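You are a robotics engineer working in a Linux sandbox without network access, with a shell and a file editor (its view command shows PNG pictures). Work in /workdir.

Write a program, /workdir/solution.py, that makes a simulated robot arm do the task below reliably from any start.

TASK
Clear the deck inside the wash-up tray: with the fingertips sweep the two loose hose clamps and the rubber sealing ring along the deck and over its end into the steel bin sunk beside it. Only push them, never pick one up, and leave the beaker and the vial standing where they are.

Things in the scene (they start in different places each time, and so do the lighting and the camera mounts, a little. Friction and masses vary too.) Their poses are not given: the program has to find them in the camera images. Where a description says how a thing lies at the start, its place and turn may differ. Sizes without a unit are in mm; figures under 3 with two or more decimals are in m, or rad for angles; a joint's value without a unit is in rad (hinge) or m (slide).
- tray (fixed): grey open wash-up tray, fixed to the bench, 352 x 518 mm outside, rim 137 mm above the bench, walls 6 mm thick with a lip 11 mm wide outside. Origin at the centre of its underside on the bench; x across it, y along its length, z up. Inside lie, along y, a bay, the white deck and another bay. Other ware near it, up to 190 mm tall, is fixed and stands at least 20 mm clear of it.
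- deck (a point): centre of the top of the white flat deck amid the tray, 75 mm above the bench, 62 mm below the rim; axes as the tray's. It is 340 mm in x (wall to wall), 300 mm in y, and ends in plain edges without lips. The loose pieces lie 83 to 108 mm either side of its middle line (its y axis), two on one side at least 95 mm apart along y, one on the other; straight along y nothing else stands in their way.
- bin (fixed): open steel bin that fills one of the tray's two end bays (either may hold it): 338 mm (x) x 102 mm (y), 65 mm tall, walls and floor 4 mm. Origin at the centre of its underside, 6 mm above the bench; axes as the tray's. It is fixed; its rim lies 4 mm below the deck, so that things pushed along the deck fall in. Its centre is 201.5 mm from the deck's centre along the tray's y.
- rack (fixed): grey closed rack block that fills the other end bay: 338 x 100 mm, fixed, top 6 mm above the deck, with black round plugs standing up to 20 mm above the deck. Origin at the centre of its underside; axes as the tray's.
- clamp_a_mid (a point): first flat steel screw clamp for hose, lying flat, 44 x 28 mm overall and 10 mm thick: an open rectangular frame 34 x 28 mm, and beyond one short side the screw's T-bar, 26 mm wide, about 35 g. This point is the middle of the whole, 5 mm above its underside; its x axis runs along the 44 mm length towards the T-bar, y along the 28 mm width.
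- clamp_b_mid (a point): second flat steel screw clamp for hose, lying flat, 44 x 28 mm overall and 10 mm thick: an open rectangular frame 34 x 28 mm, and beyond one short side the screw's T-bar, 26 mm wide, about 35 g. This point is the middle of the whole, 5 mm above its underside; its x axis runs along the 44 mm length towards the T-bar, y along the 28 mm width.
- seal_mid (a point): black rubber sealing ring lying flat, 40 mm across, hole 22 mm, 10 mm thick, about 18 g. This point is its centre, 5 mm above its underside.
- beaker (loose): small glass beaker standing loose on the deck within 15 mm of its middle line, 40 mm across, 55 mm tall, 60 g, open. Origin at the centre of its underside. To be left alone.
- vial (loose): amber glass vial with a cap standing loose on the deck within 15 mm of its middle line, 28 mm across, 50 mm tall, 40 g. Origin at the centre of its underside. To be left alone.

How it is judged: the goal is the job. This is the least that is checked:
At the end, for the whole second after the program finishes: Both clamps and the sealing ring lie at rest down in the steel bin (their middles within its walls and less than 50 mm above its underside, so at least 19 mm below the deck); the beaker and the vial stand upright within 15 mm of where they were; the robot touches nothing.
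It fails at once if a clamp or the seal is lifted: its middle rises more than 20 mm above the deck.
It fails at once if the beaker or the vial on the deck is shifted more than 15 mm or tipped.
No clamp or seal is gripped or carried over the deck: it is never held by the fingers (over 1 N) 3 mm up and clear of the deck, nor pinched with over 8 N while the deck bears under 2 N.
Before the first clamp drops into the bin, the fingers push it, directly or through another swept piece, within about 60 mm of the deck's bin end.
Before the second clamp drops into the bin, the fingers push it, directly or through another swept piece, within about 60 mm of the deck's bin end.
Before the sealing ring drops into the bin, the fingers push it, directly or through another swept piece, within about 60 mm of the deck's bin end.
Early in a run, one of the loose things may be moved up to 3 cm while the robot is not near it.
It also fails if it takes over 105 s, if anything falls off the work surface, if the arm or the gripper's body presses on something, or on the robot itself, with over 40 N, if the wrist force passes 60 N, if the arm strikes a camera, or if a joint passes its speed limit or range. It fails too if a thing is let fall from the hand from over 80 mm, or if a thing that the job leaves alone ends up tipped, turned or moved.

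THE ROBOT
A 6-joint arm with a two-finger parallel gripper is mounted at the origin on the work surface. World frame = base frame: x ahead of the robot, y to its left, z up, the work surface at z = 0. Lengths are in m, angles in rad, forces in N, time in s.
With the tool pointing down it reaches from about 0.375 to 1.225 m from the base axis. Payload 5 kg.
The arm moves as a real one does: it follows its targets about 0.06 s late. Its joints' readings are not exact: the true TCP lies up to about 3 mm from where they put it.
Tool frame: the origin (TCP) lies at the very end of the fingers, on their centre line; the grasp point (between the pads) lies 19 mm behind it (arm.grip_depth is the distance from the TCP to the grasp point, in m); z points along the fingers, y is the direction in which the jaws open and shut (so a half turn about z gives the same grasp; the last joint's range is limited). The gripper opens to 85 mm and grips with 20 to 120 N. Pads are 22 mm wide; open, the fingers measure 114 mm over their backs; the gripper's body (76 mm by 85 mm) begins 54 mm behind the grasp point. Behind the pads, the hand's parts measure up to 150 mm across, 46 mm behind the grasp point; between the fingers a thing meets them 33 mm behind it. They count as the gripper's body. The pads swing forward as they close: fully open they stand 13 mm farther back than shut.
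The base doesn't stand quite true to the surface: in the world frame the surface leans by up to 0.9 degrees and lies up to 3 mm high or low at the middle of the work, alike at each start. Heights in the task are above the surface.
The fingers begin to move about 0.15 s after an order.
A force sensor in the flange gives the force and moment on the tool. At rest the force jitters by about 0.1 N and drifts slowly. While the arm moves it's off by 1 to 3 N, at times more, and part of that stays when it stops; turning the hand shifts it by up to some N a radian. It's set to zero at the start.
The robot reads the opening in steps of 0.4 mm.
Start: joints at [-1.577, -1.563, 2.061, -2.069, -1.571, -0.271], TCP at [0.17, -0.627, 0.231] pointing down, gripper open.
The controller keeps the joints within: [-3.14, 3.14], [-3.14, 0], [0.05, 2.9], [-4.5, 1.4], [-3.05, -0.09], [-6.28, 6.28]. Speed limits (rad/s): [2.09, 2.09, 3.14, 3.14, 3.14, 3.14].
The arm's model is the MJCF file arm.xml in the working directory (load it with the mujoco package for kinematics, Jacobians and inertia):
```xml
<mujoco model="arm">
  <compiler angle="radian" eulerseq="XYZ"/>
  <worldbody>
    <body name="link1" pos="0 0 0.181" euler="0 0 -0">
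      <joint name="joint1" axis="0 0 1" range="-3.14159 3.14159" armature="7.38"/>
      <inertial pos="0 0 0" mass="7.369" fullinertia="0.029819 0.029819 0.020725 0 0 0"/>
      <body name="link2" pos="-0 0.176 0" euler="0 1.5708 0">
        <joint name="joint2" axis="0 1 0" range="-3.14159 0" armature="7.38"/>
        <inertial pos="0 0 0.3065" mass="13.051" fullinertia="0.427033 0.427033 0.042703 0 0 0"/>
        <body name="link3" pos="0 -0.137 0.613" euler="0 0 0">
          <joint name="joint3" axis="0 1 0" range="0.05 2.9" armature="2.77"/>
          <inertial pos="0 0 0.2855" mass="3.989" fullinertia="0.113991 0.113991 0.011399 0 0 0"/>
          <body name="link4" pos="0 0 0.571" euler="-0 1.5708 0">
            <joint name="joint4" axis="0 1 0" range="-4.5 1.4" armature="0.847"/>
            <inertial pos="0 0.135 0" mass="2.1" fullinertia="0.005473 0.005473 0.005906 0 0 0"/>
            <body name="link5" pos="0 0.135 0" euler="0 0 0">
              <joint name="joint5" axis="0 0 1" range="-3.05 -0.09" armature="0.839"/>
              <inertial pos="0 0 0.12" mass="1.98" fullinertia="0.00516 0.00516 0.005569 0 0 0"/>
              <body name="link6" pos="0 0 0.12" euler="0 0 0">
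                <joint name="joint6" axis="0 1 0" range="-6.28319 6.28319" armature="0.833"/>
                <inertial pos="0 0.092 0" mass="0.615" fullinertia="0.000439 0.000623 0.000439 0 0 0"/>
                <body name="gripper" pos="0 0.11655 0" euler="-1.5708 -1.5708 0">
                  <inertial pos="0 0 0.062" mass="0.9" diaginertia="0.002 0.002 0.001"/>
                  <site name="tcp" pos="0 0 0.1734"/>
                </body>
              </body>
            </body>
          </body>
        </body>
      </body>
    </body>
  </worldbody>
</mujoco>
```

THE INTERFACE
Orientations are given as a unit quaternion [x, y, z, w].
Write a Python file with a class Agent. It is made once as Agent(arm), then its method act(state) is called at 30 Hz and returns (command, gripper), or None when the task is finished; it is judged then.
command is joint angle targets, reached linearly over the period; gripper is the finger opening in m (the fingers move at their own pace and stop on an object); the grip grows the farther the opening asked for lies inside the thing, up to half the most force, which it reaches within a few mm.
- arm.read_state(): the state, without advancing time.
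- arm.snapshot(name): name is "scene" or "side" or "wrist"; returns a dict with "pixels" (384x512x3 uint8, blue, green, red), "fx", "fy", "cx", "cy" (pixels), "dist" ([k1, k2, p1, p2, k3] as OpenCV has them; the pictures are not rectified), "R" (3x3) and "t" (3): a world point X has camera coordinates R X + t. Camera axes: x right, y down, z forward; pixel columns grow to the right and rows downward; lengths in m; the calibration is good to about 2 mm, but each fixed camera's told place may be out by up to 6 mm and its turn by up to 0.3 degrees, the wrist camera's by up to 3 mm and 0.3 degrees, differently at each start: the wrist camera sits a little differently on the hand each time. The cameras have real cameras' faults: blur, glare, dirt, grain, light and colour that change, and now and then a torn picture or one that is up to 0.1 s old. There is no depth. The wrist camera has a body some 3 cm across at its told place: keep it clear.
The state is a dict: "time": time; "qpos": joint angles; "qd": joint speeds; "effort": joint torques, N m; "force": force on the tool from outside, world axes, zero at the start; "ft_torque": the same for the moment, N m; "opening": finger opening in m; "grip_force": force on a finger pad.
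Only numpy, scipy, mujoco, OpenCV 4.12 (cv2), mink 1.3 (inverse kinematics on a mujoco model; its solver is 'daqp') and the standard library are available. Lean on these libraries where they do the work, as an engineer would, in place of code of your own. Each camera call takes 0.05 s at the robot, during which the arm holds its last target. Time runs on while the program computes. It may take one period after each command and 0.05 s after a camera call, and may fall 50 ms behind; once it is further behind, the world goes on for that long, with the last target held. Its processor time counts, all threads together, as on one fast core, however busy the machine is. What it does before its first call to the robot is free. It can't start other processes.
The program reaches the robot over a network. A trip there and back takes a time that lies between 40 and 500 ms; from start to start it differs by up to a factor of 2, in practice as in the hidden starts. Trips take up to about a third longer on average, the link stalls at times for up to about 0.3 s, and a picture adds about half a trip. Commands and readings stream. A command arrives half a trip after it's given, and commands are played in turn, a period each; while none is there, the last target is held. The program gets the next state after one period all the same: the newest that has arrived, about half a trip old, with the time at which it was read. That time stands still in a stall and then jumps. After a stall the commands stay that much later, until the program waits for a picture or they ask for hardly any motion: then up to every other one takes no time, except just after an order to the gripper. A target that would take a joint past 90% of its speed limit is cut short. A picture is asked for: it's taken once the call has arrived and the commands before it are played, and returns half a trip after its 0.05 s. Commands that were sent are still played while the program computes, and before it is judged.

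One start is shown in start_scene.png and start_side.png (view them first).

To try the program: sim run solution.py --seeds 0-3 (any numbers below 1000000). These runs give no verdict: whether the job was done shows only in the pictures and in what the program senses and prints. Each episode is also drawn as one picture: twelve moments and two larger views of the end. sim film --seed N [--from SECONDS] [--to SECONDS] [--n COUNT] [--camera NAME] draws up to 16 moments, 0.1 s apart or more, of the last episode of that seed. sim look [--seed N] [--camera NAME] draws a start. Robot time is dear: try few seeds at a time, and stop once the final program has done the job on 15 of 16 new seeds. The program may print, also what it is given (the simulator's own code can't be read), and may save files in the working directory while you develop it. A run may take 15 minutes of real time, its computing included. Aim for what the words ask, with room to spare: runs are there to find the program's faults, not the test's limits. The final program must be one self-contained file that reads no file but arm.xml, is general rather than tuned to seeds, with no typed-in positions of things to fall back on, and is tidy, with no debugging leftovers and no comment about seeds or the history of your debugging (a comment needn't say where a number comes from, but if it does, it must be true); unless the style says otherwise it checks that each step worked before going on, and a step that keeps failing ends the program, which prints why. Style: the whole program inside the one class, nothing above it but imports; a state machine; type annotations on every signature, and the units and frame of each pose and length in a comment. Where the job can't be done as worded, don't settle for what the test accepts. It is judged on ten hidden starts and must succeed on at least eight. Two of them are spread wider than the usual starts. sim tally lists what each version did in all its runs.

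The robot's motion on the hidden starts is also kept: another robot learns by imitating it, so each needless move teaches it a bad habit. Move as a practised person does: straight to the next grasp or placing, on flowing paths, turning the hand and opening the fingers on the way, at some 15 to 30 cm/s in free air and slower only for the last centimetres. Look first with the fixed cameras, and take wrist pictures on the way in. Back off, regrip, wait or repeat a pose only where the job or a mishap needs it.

View /workdir/start_scene.png

View /workdir/start_side.png

```bash
cd /workdir; ls -la; cat arm.xml; sim --help; which sim; nproc; python -V
```

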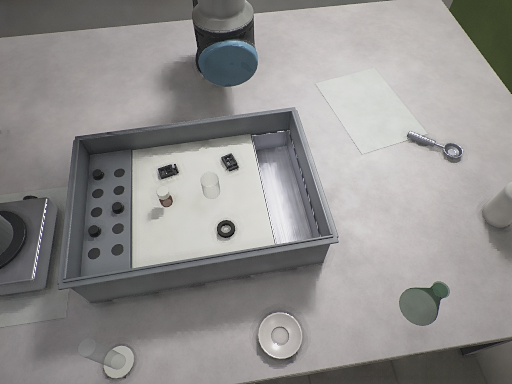

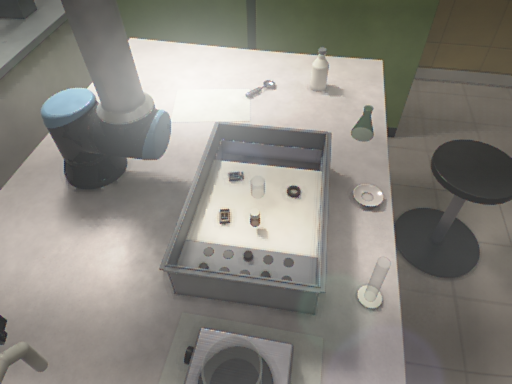

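```text
total 444
drwxr-xr-x  3 agent agent   4096 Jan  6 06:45 .
drwxr-xr-x 23 root  root    4096 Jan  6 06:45 ..
-rw-r--r--  1 agent agent   1916 Jan  1  1970 arm.xml
drwxr-xr-x  2 agent agent   4096 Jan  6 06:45 pics
-rw-r--r--  1 agent agent 235716 Jan  1  1970 start_scene.png
-rw-r--r--  1 agent agent 199642 Jan  1  1970 start_side.png
<mujoco model="arm">
  <compiler angle="radian" eulerseq="XYZ"/>
  <worldbody>
    <body name="link1" pos="0 0 0.181" euler="0 0 -0">
      <joint name="joint1" axis="0 0 1" range="-3.14159 3.14159" armature="7.38"/>
      <inertial pos="0 0 0" mass="7.369" fullinertia="0.029819 0.029819 0.020725 0 0 0"/>
      <body name="link2" pos="-0 0.176 0" euler="0 1.5708 0">
        <joint name="joint2" axis="0 1 0" range="-3.14159 0" armature="7.38"/>
        <inertial pos="0 0 0.3065" mass="13.051" fullinertia="0.427033 0.427033 0.042703 0 0 0"/>
        <body name="link3" pos="0 -0.137 0.613" euler="0 0 0">
          <joint name="joint3" axis="0 1 0" range="0.05 2.9" armature="2.77"/>
          <inertial pos="0 0 0.2855" mass="3.989" fullinertia="0.113991 0.113991 0.011399 0 0 0"/>
          <body name="link4" pos="0 0 0.571" euler="-0 1.5708 0">
            <joint name="joint4" axis="0 1 0" range="-4.5 1.4" armature="0.847"/>
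            <inertial pos="0 0.135 0" mass="2.1" fullinertia="0.005473 0.005473 0.005906 0 0 0"/>
            <body name="link5" pos="0 0.135 0" euler="0 0 0">
              <joint name="joint5" axis="0 0 1" range="-3.05 -0.09" armature="0.839"/>
              <inertial pos="0 0 0.12" mass="1.98" fullinertia="0.00516 0.00516 0.005569 0 0 0"/>
              <body name="link6" pos="0 0 0.12" euler="0 0 0">
                <joint name="joint6" axis="0 1 0" range="-6.28319 6.28319" armature="0.833"/>
                <inertial pos="0 0.092 0" mass="0.615" fullinertia="0.000439 0.000623 0.000439 0 0 0"/>
                <body name="gripper" pos="0 0.11655 0" euler="-1.5708 -1.5708 0">
                  <inertial pos="0 0 0.062" mass="0.9" diaginertia="0.002 0.002 0.001"/>
                  <site name="tcp" pos="0 0 0.1734"/>
                </body>
              </body>
            </body>
          </body>
        </body>
      </body>
    </body>
  </worldbody>
</mujoco>usage: sim [-h] {run,look,film,tally} ...

positional arguments:
  {run,look,film,tally}

options:
  -h, --help            show this help message and exit
/bin/sim
4
Python 3.13.15
```

```bash
cd /workdir; for c in run look film tally; do sim $c --help; done; ls pics; sim tally
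```

```text
usage: sim run [-h] [--seeds SEEDS] [--film] program

positional arguments:
  program

options:
  -h, --help     show this help message and exit
  --seeds SEEDS
  --film
usage: sim look [-h] [--seed SEED] [--camera CAMERA]

options:
  -h, --help       show this help message and exit
  --seed SEED
  --camera CAMERA
usage: sim film [-h] [--seed SEED] [--from START] [--to STOP] [--n N]
                [--camera CAMERA]

options:
  -h, --help       show this help message and exit
  --seed SEED
  --from START
  --to STOP
  --n N
  --camera CAMERA
usage: sim tally [-h] [program]

positional arguments:
  program

options:
  -h, --help  show this help message and exit
no runs yet
```

```bash
cd /workdir; mkdir -p data; cat > probe.py <<'E'
import pickle, time, os, numpy as np
class Agent:
    def __init__(self, arm):
        self.arm=arm
    def act(self, state):
        d={'state':state}
        for n in ['scene','side','wrist']:
            d[n]=self.arm.snapshot(n)
            print(n,self.arm.read_state()['time'])
        k=len([f for f in os.listdir('data') if f.startswith('p')])
        tag='%08x'%(hash(tuple(np.round(d['scene']['t'],5)))&0xffffffff)
        pickle.dump(d,open(f'data/p_{tag}.pkl','wb'))
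        print(tag,state, [a for a in dir(self.arm) if a[0]!='_'])
        for n in ['scene','side','wrist']:
            s=d[n]; print(n,{k:v for k,v in s.items() if k!='pixels'}, -np.array(s['R']).T@s['t'])
        return None
E
time sim run probe.py --seeds 0-3; ls data pics
```

```text
seed 0: ran (3.05 s)
  peaks (forces smoothed over 0.04 s; joint_speed as a share of its limit): {'wrist_N': 0.05, 'joint_speed': 0.0}
  printed:
    scene 0.3917
    side 1.0083
    wrist 1.5417
    20ddec42 {'time': 0.0, 'qpos': array([-1.57701798, -1.56330981,  2.06123437, -2.06879319, -1.57079889,
           -0.27104688]), 'qd': array([ 1.89301622e-03, -1.11325171e-03, -3.77140526e-03, -1.78347626e-03,
           -3.05590187e-03, -7.12112251e-05]), 'effort': array([-1.71324334e-01, -4.21080750e+01, -4.15899781e+01, -4.13009036e+00,
            7.25930830e-03,  6.03044508e-03]), 'force': array([0., 0., 0.]), 'ft_torque': array([-3.09023476e-05, -4.34805904e-04,  2.63018613e-04]), 'grip_force': 0.0, 'opening': 0.08541} ['MotionError', 'grip_depth', 'read_state', 'snapshot']
    scene {'fx': 369.1626666666666, 'fy': 369.1626666666666, 'cx': 255.5, 'cy': 191.5, 'dist': array([-0.,  0.,  0.,  0.,  0.]), 'R': array([[ 0.15331078,  0.98811659,  0.01101878],
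           [ 0.81716243, -0.1205008 , -0.56367111],
           [-0.555645  ,  0.09542099, -0.82592583]]), 't': array([-0.08382733, -0.40757608,  1.25438172])} [ 1.04289843 -0.08597641  0.80721107]
    side {'fx': 379.44000000000005, 'fy': 379.44000000000005, 'cx': 260.86, 'cy': 169.57999999999998, 'dist': array([ 0.16, -0.22,  0.  ,  0.  ,  0.  ]), 'R': array([[ 0.99157778,  0.12917056, -0.00940641],
           [ 0.0881171 , -0.72609016, -0.68192995],
           [-0.09491518,  0.67535772, -0.731357  ]]), 't': array([-0.54863037,  0.00203863,  1.26001178])} [ 0.66342428 -0.77861155  0.917748  ]
    wrist {'fx': 312.608, 'fy': 312.192, 'cx': 253.916, 'cy': 192.244, 'dist': array([-0.05217,  0.05894,  0.00016,  0.00083, -0.01939]), 'R': array([[-9.64978963e-01, -2.62327275e-01, -4.71855956e-05],
           [-2.48756683e-01,  9.15001987e-01,  3.17634188e-01],
           [-8.32809361e-02,  3.06522047e-01, -9.48213331e-01]]), 't': array([-0.02216823,  0.57593924,  0.58691814])} [ 0.17075596 -0.71270423  0.37358457]
seed 1: ran (2.42 s)
  peaks (forces smoothed over 0.04 s; joint_speed as a share of its limit): {'wrist_N': 0.05, 'joint_speed': 0.0}
  printed:
    scene 0.2583
    side 0.5583
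    wrist 1.0083
    365318d4 {'time': 0.0, 'qpos': array([-1.57699616, -1.56328982,  2.06120395, -2.0688149 , -1.57079273,
           -0.27098918]), 'qd': array([-0.00070052,  0.00071501, -0.00321825, -0.00037866,  0.00416109,
            0.00320123]), 'effort': array([-1.68059861e-01, -4.21278152e+01, -4.15825275e+01, -4.12785476e+00,
            2.38943398e-02,  1.40275129e-02]), 'force': array([0., 0., 0.]), 'ft_torque': array([0.00503965, 0.00335957, 0.00189899]), 'grip_force': 0.0, 'opening': 0.08541} ['MotionError', 'grip_depth', 'read_state', 'snapshot']
    scene {'fx': 369.1626666666666, 'fy': 369.1626666666666, 'cx': 255.5, 'cy': 191.5, 'dist': array([-0.,  0.,  0.,  0.,  0.]), 'R': array([[ 0.14330354,  0.98966827, -0.00456245],
           [ 0.84260255, -0.12442401, -0.52396528],
           [-0.51911949,  0.07124174, -0.8517274 ]]), 't': array([-0.07893759, -0.45027826,  1.22578995])} [ 1.02704909 -0.06523082  0.80774857]
    side {'fx': 379.44000000000005, 'fy': 379.44000000000005, 'cx': 260.86, 'cy': 169.57999999999998, 'dist': array([ 0.16, -0.22,  0.  ,  0.  ,  0.  ]), 'R': array([[ 0.98518903,  0.17141225, -0.00451771],
           [ 0.12029162, -0.70966998, -0.69418906],
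           [-0.12219859,  0.683364  , -0.71977854]]), 't': array([-0.53180709, -0.00196362,  1.27446027])} [ 0.67990397 -0.78115554  0.91356347]
    wrist {'fx': 312.608, 'fy': 312.192, 'cx': 253.916, 'cy': 192.244, 'dist': array([-0.05217,  0.05894,  0.00016,  0.00083, -0.01939]), 'R': array([[-9.64978953e-01, -2.62327312e-01, -4.82014718e-05],
           [-2.48757039e-01,  9.15001929e-01,  3.17634075e-01],
           [-8.32799887e-02,  3.06522188e-01, -9.48213368e-01]]), 't': array([-0.02216673,  0.57593847,  0.58692184])} [ 0.17075716 -0.71270432  0.37358838]
seed 2: ran (3.06 s)
  peaks (forces smoothed over 0.04 s; joint_speed as a share of its limit): {'wrist_N': 0.05, 'joint_speed': 0.0}
  printed:
    scene 0.3833
    side 1.0
    wrist 1.575
    ec7128e1 {'time': 0.0, 'qpos': array([-1.5769668 , -1.56328907,  2.06121798, -2.06879522, -1.57081647,
           -0.27097168]), 'qd': array([-0.00116821, -0.00162659,  0.00236938,  0.00113061,  0.00234382,
           -0.00282894]), 'effort': array([-1.71270255e-01, -4.21410849e+01, -4.15905664e+01, -4.13039047e+00,
            8.62526755e-03, -1.08348623e-02]), 'force': array([0., 0., 0.]), 'ft_torque': array([-7.73643096e-05,  7.32150702e-04,  5.52110050e-04]), 'grip_force': 0.0, 'opening': 0.08541} ['MotionError', 'grip_depth', 'read_state', 'snapshot']
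    scene {'fx': 369.1626666666666, 'fy': 369.1626666666666, 'cx': 255.5, 'cy': 191.5, 'dist': array([-0.,  0.,  0.,  0.,  0.]), 'R': array([[ 0.14314679,  0.98956017,  0.01672302],
           [ 0.83129918, -0.11104947, -0.54461884],
           [-0.53707604,  0.09186227, -0.83851694]]), 't': array([-0.09967626, -0.41404169,  1.22321712])} [ 1.01542146 -0.05971095  0.80186026]
    side {'fx': 379.44000000000005, 'fy': 379.44000000000005, 'cx': 260.86, 'cy': 169.57999999999998, 'dist': array([ 0.16, -0.22,  0.  ,  0.  ,  0.  ]), 'R': array([[ 0.98710135,  0.1587213 ,  0.02093989],
           [ 0.12852626, -0.70765587, -0.69476915],
           [-0.09545642,  0.68849889, -0.71892792]]), 't': array([-0.55336402,  0.00983841,  1.25647208])} [ 0.66490021 -0.77028677  0.92173566]
    wrist {'fx': 312.608, 'fy': 312.192, 'cx': 253.916, 'cy': 192.244, 'dist': array([-0.05217,  0.05894,  0.00016,  0.00083, -0.01939]), 'R': array([[-9.64978916e-01, -2.62327446e-01, -4.72775137e-05],
           [-2.48756858e-01,  9.15001881e-01,  3.17634356e-01],
           [-8.32809503e-02,  3.06522218e-01, -9.48213274e-01]]), 't': array([-0.02216387,  0.57593266,  0.58692396])} [ 0.17075912 -0.71269889  0.37359204]
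seed 3: ran (2.59 s)
  peaks (forces smoothed over 0.04 s; joint_speed as a share of its limit): {'wrist_N': 0.05, 'joint_speed': 0.0}
  printed:
    scene 0.3083
    side 0.6917
    wrist 1.175
    2e7b7338 {'time': 0.0, 'qpos': array([-1.57698796, -1.56329299,  2.06119619, -2.0687977 , -1.57076337,
           -0.27100067]), 'qd': array([-0.00178586,  0.00192776,  0.00039484,  0.00187717, -0.00066961,
           -0.0019482 ]), 'effort': array([-1.83869795e-01, -4.21633791e+01, -4.15939579e+01, -4.11350157e+00,
            1.57290004e-02, -2.14989380e-03]), 'force': array([0., 0., 0.]), 'ft_torque': array([-0.00396743,  0.00062141,  0.00302448]), 'grip_force': 0.0, 'opening': 0.08541} ['MotionError', 'grip_depth', 'read_state', 'snapshot']
    scene {'fx': 369.1626666666666, 'fy': 369.1626666666666, 'cx': 255.5, 'cy': 191.5, 'dist': array([-0.,  0.,  0.,  0.,  0.]), 'R': array([[ 0.11213908,  0.9936904 ,  0.00205196],
           [ 0.82705021, -0.09218847, -0.55451712],
           [-0.55082917,  0.06388011, -0.83216979]]), 't': array([-0.05787595, -0.41436872,  1.24037468])} [ 1.03242845 -0.05992452  0.80254655]
    side {'fx': 379.44000000000005, 'fy': 379.44000000000005, 'cx': 260.86, 'cy': 169.57999999999998, 'dist': array([ 0.16, -0.22,  0.  ,  0.  ,  0.  ]), 'R': array([[ 0.98422513,  0.17662675,  0.0101921 ],
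           [ 0.13486814, -0.71175273, -0.68936103],
           [-0.11450534,  0.67986105, -0.72434625]]), 't': array([-0.5437234 , -0.0107637 ,  1.25973194])} [ 0.68084395 -0.76806767  0.91060372]
    wrist {'fx': 312.608, 'fy': 312.192, 'cx': 253.916, 'cy': 192.244, 'dist': array([-0.05217,  0.05894,  0.00016,  0.00083, -0.01939]), 'R': array([[-9.64978954e-01, -2.62327306e-01, -4.81553673e-05],
           [-2.48757006e-01,  9.15001887e-01,  3.17634222e-01],
           [-8.32800674e-02,  3.06522319e-01, -9.48213319e-01]]), 't': array([-0.02216629,  0.5759372 ,  0.58692017])} [ 0.17075716 -0.71270258  0.37358709]
4 run
data:
p_20ddec42.pkl
p_2e7b7338.pkl
p_365318d4.pkl
p_ec7128e1.pkl

pics:

real	0m17.279s
user	0m0.067s
sys	0m0.017s
```

```bash
cd /workdir; sim run probe.py --seeds 4-15 | grep -E "^seed|time" | cut -c1-60; cat > mont.py <<'E'
import pickle,glob,cv2,numpy as np,os
fs=sorted(glob.glob('data/p_*.pkl'),key=os.path.getmtime)
for cam in ['scene','side']:
    ims=[pickle.load(open(f,'rb'))[cam]['pixels'] for f in fs]
    cv2.imwrite(f'm_{cam}.png',np.vstack([np.hstack(ims[i:i+4]) for i in range(0,16,4)]))
cv2.imwrite('w.png',pickle.load(open(fs[0],'rb'))['wrist']['pixels'])
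print(fs)
E
python mont.py; ls; ls pics
```

View /workdir/m_scene.png

View /workdir/m_side.png

View /workdir/w.png

```text
seed 4: ran (2.41 s)
    4240bc69 {'time': 0.0, 'qpos': array([-1.57699102, -1.56
seed 5: ran (2.97 s)
    702eac0e {'time': 0.0, 'qpos': array([-1.57698631, -1.56
seed 6: ran (3.03 s)
    51c86665 {'time': 0.0, 'qpos': array([-1.57701994, -1.56
seed 7: ran (3.26 s)
    7ee17e12 {'time': 0.0, 'qpos': array([-1.57701194, -1.56
seed 8: ran (2.4 s)
    8bb2125a {'time': 0.0, 'qpos': array([-1.57699479, -1.56
seed 9: ran (2.46 s)
    c9eb9128 {'time': 0.0, 'qpos': array([-1.57696853, -1.56
seed 10: ran (2.55 s)
    52279416 {'time': 0.0, 'qpos': array([-1.57699644, -1.56
seed 11: ran (2.7 s)
    17a93bd1 {'time': 0.0, 'qpos': array([-1.57696979, -1.56
seed 12: ran (2.38 s)
    70f252cb {'time': 0.0, 'qpos': array([-1.57697745, -1.56
seed 13: ran (3.12 s)
    341fe5c9 {'time': 0.0, 'qpos': array([-1.57698753, -1.56
seed 14: ran (2.58 s)
    57641876 {'time': 0.0, 'qpos': array([-1.57702115, -1.56
seed 15: ran (2.96 s)
    f7eeb8e3 {'time': 0.0, 'qpos': array([-1.57702124, -1.56
['data/p_365318d4.pkl', 'data/p_2e7b7338.pkl', 'data/p_ec7128e1.pkl', 'data/p_20ddec42.pkl', 'data/p_4240bc69.pkl', 'data/p_51c86665.pkl', 'data/p_702eac0e.pkl', 'data/p_7ee17e12.pkl', 'data/p_8bb2125a.pkl', 'data/p_c9eb9128.pkl', 'data/p_17a93bd1.pkl', 'data/p_52279416.pkl', 'data/p_70f252cb.pkl', 'data/p_f7eeb8e3.pkl', 'data/p_341fe5c9.pkl', 'data/p_57641876.pkl']
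arm.xml
data
m_scene.png
m_side.png
mont.py
pics
probe.py
start_scene.png
start_side.png
w.png
```

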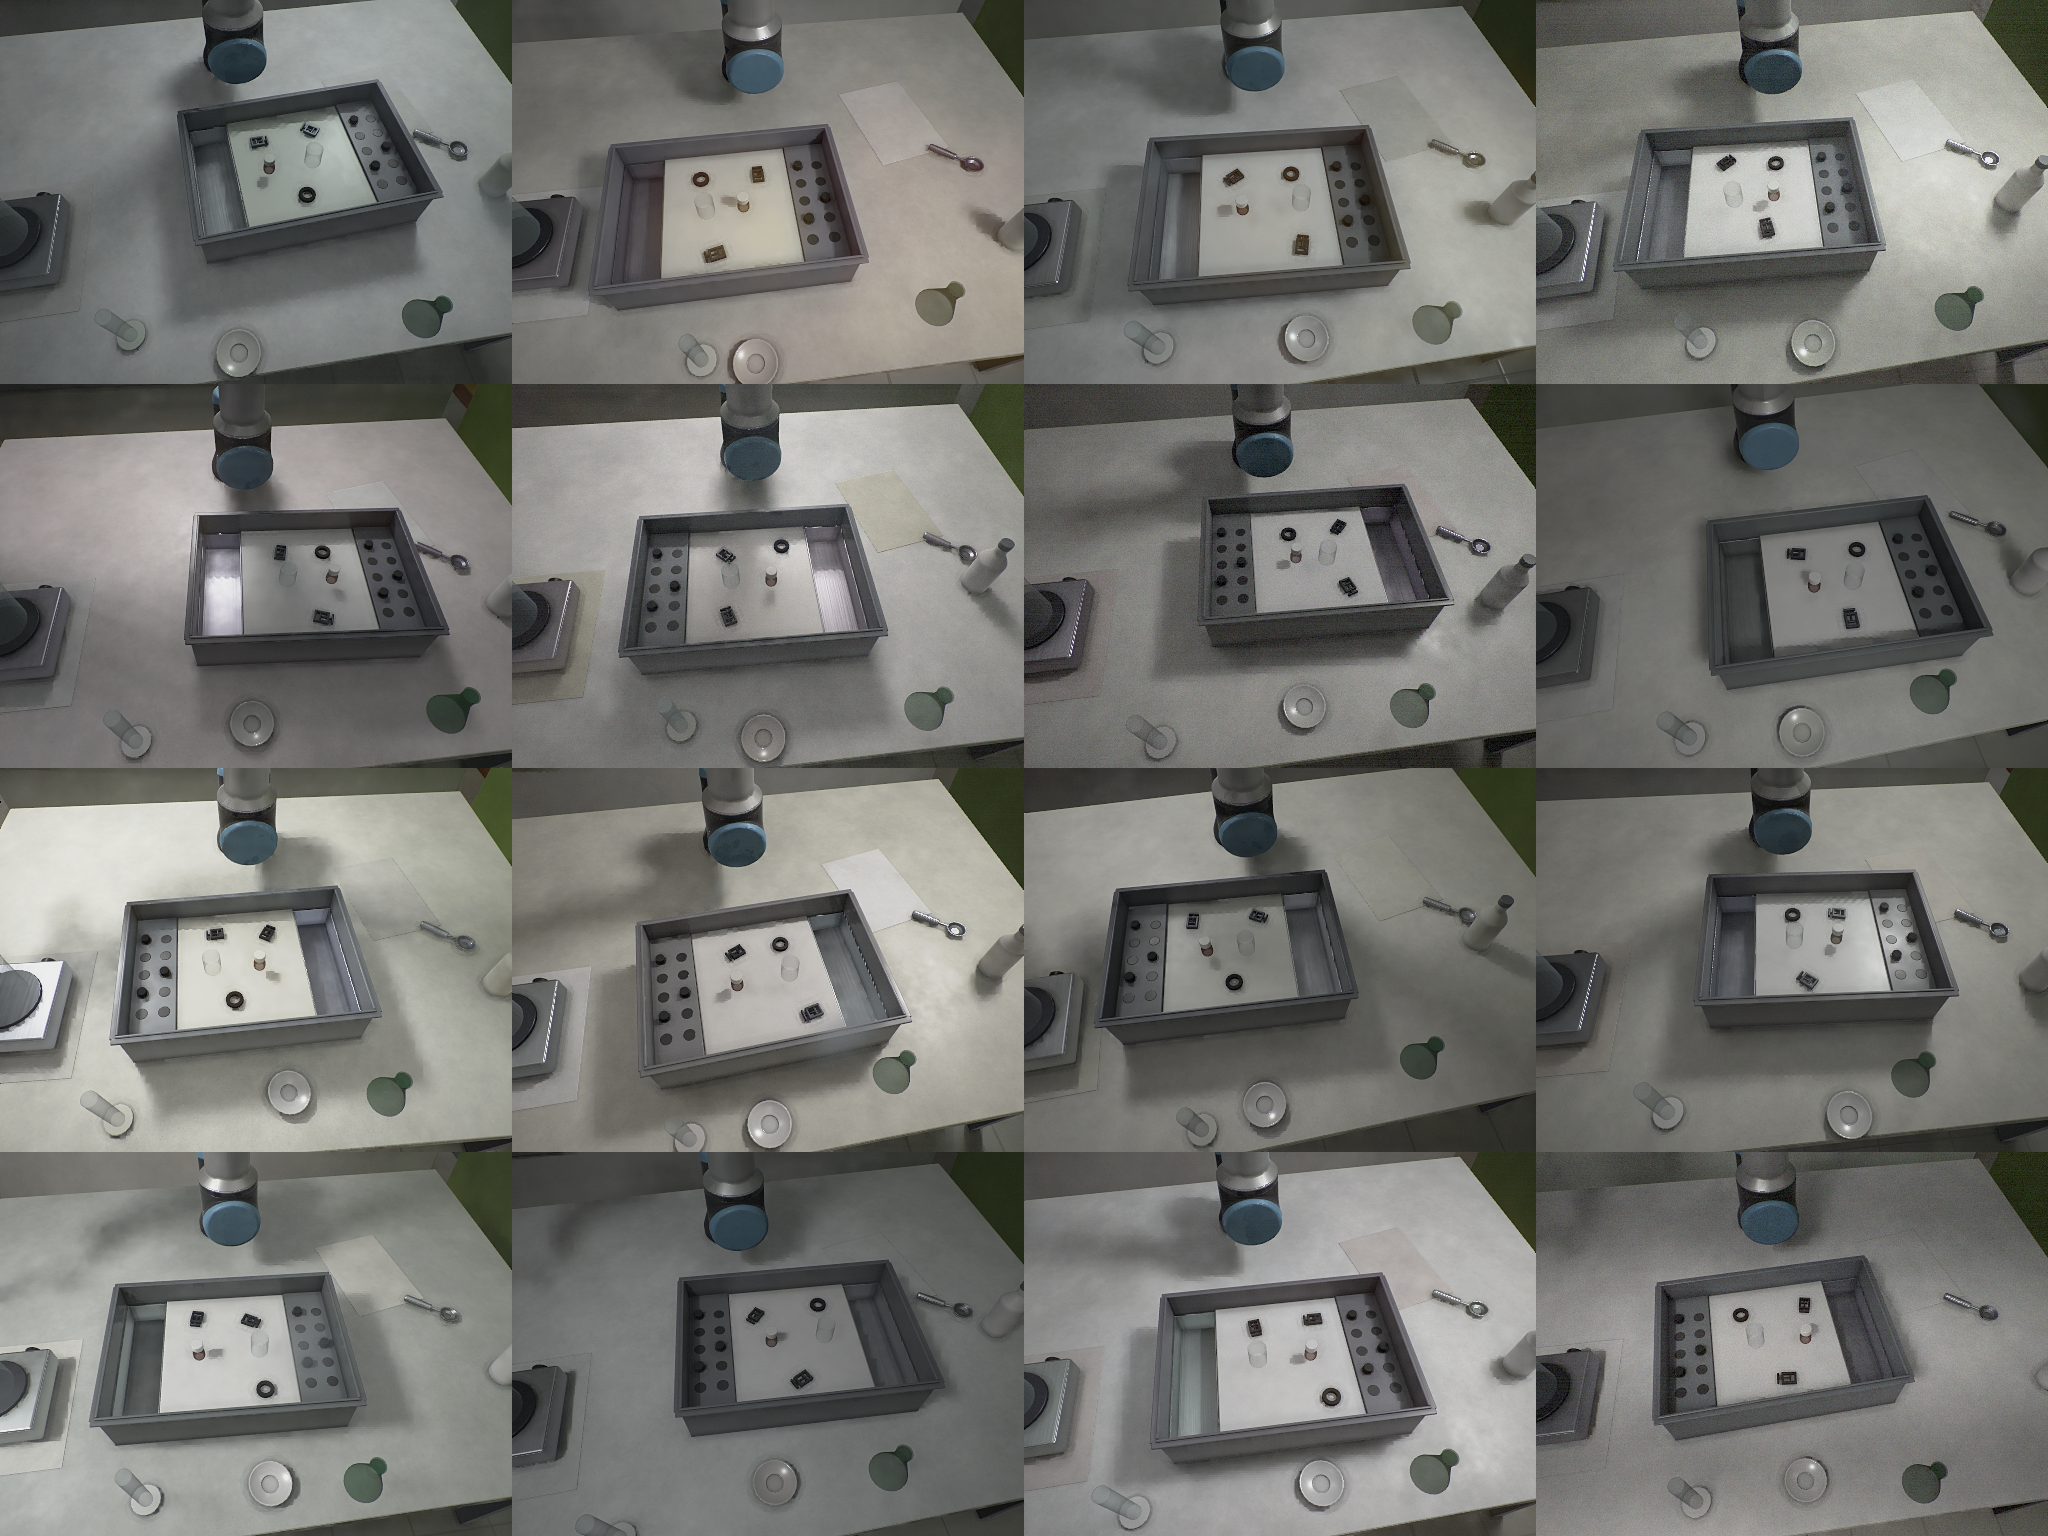

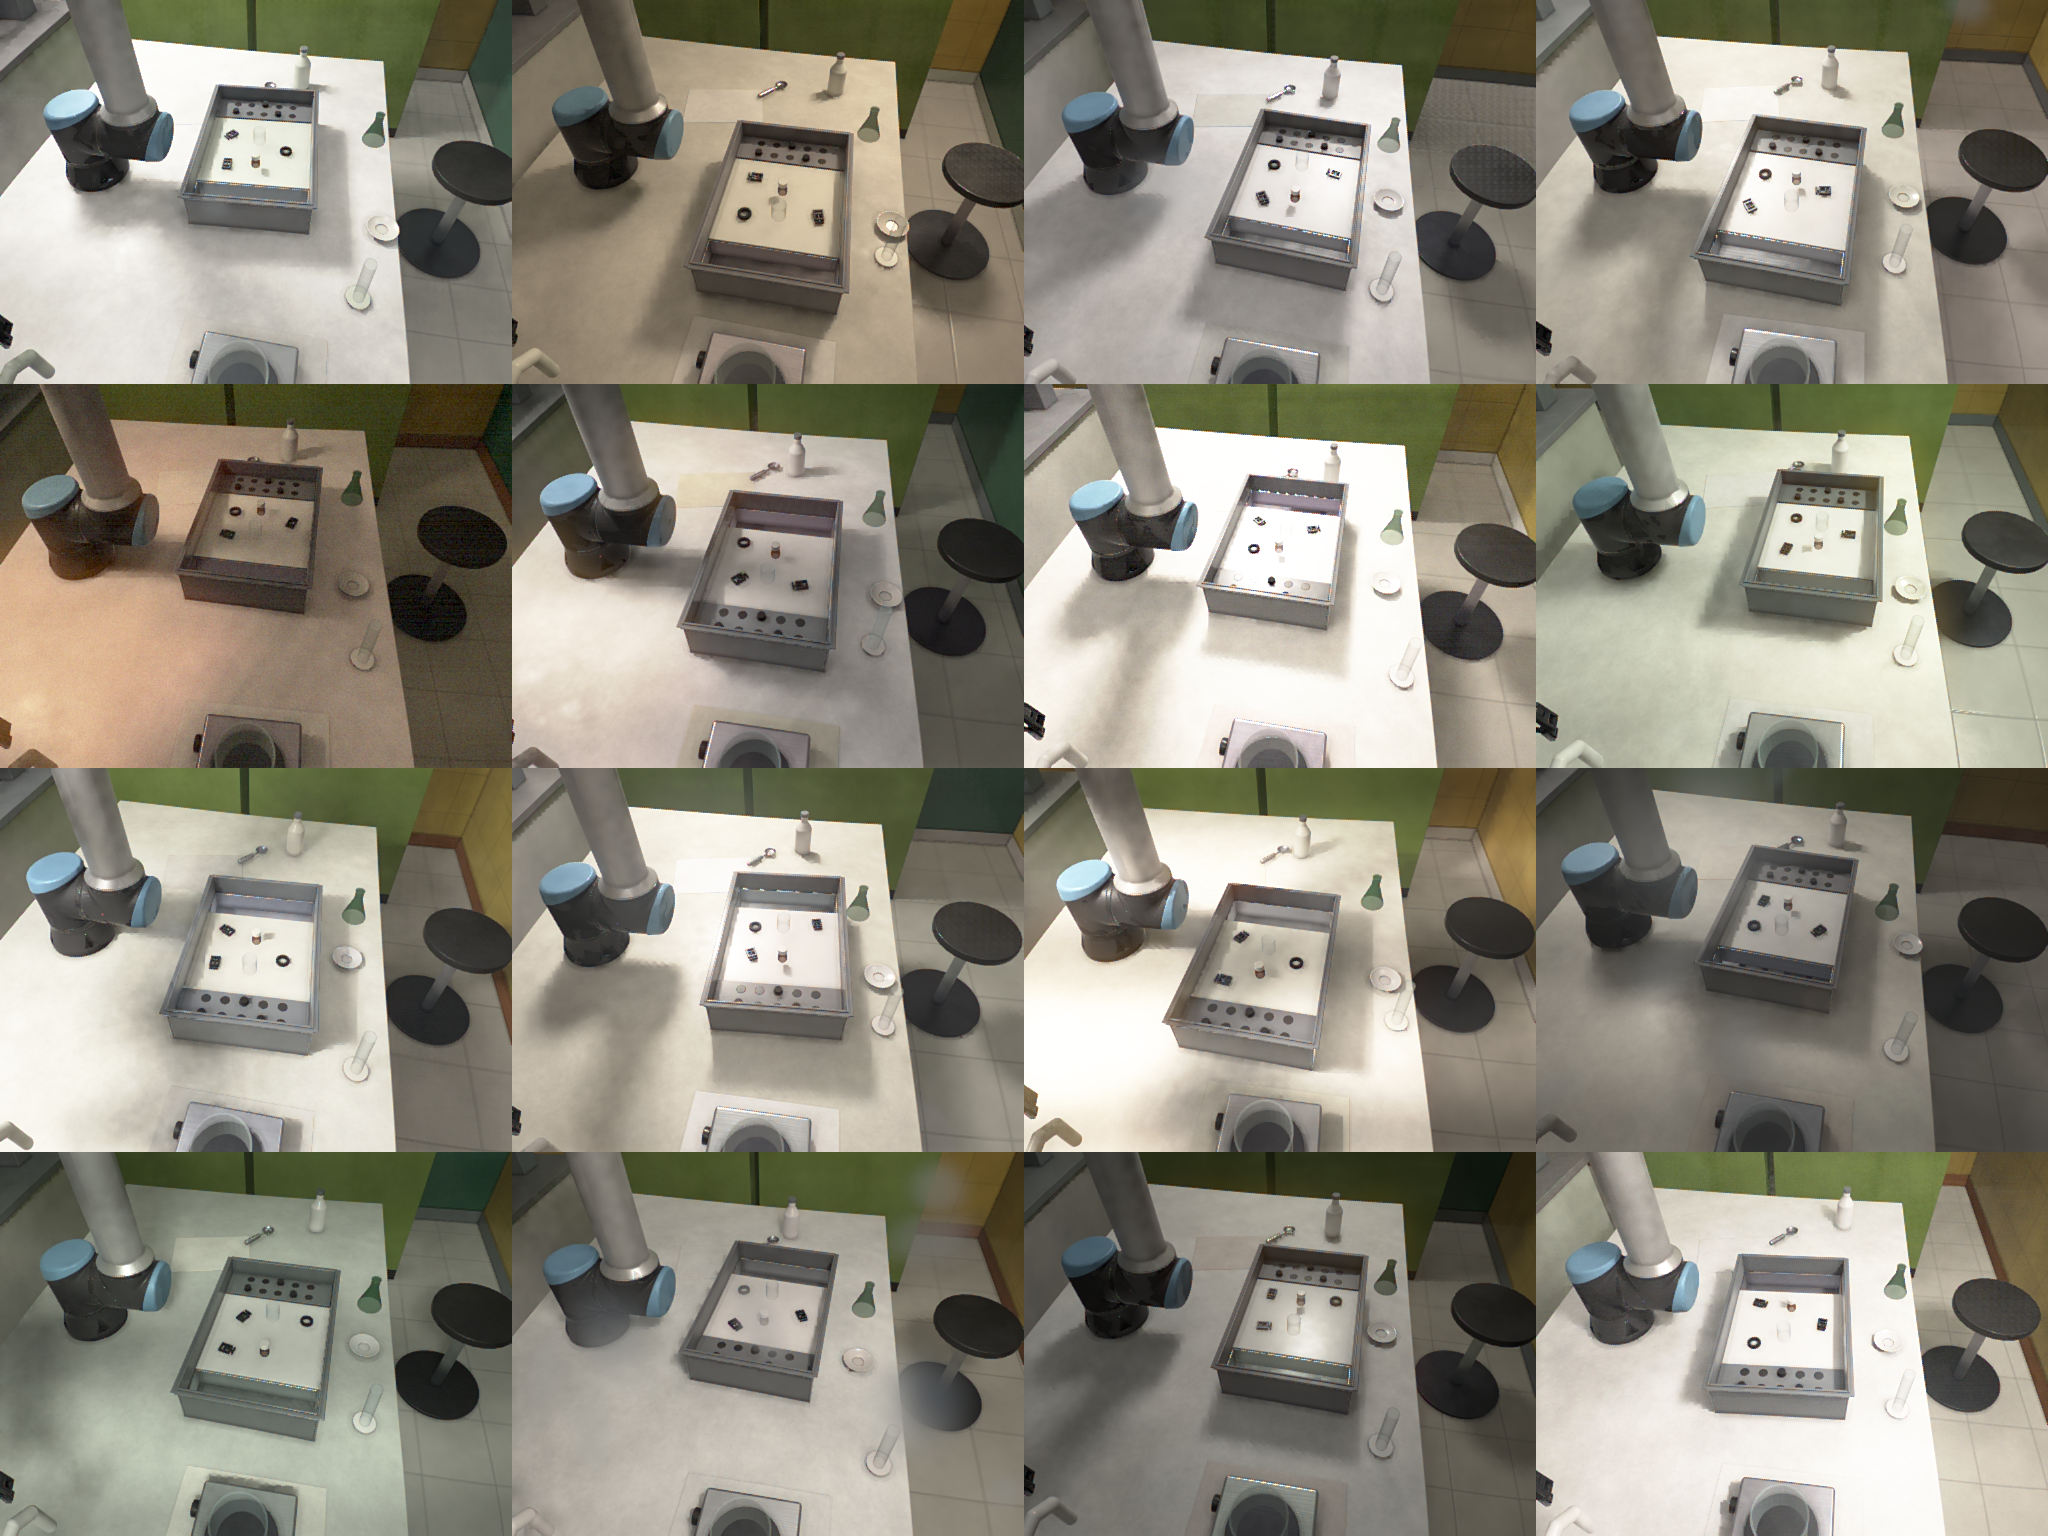

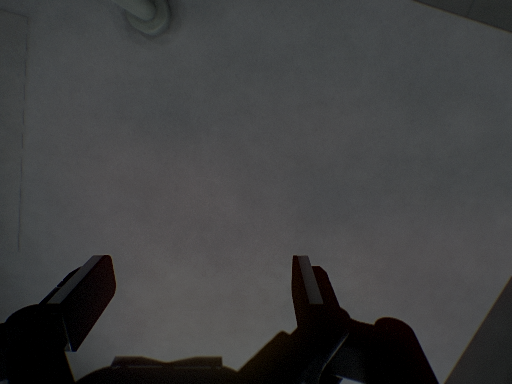

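```bash
cd /workdir; cat > tools.py <<'E'
import pickle,glob,cv2,numpy as np,os
TAGS='20ddec42 365318d4 ec7128e1 2e7b7338 4240bc69 702eac0e 51c86665 7ee17e12 8bb2125a c9eb9128 52279416 17a93bd1 70f252cb 341fe5c9 57641876 f7eeb8e3'.split()
def load(i): return pickle.load(open(f'data/p_{TAGS[i]}.pkl','rb'))
def proj(s,P):
    K=np.array([[s['fx'],0,s['cx']],[0,s['fy'],s['cy']],[0,0,1]])
    return cv2.projectPoints(np.asarray(P,float).reshape(-1,3),cv2.Rodrigues(np.array(s['R']))[0],np.array(s['t']),K,np.array(s['dist']))[0].reshape(-1,2)
def grid(ims,n):
    ims=list(ims)
    while len(ims)%n: ims.append(np.zeros_like(ims[0]))
    return np.vstack([np.hstack(ims[i:i+n]) for i in range(0,len(ims),n)])
E
python - <<'E'
from tools import *
o=[]
for i in [0,4,9]:
    d=load(i)
    for c in ['scene','side']:
        s=d[c]; u=proj(s,[[.58,.05,.1]])[0].astype(int)
        o.append(cv2.resize(s['pixels'][max(u[1]-110,0):max(u[1]-110,0)+230,u[0]-165:u[0]+165],None,fx=3,fy=3,interpolation=cv2.INTER_CUBIC))
cv2.imwrite('z.png',grid(o,2))
E
```

View /workdir/z.png

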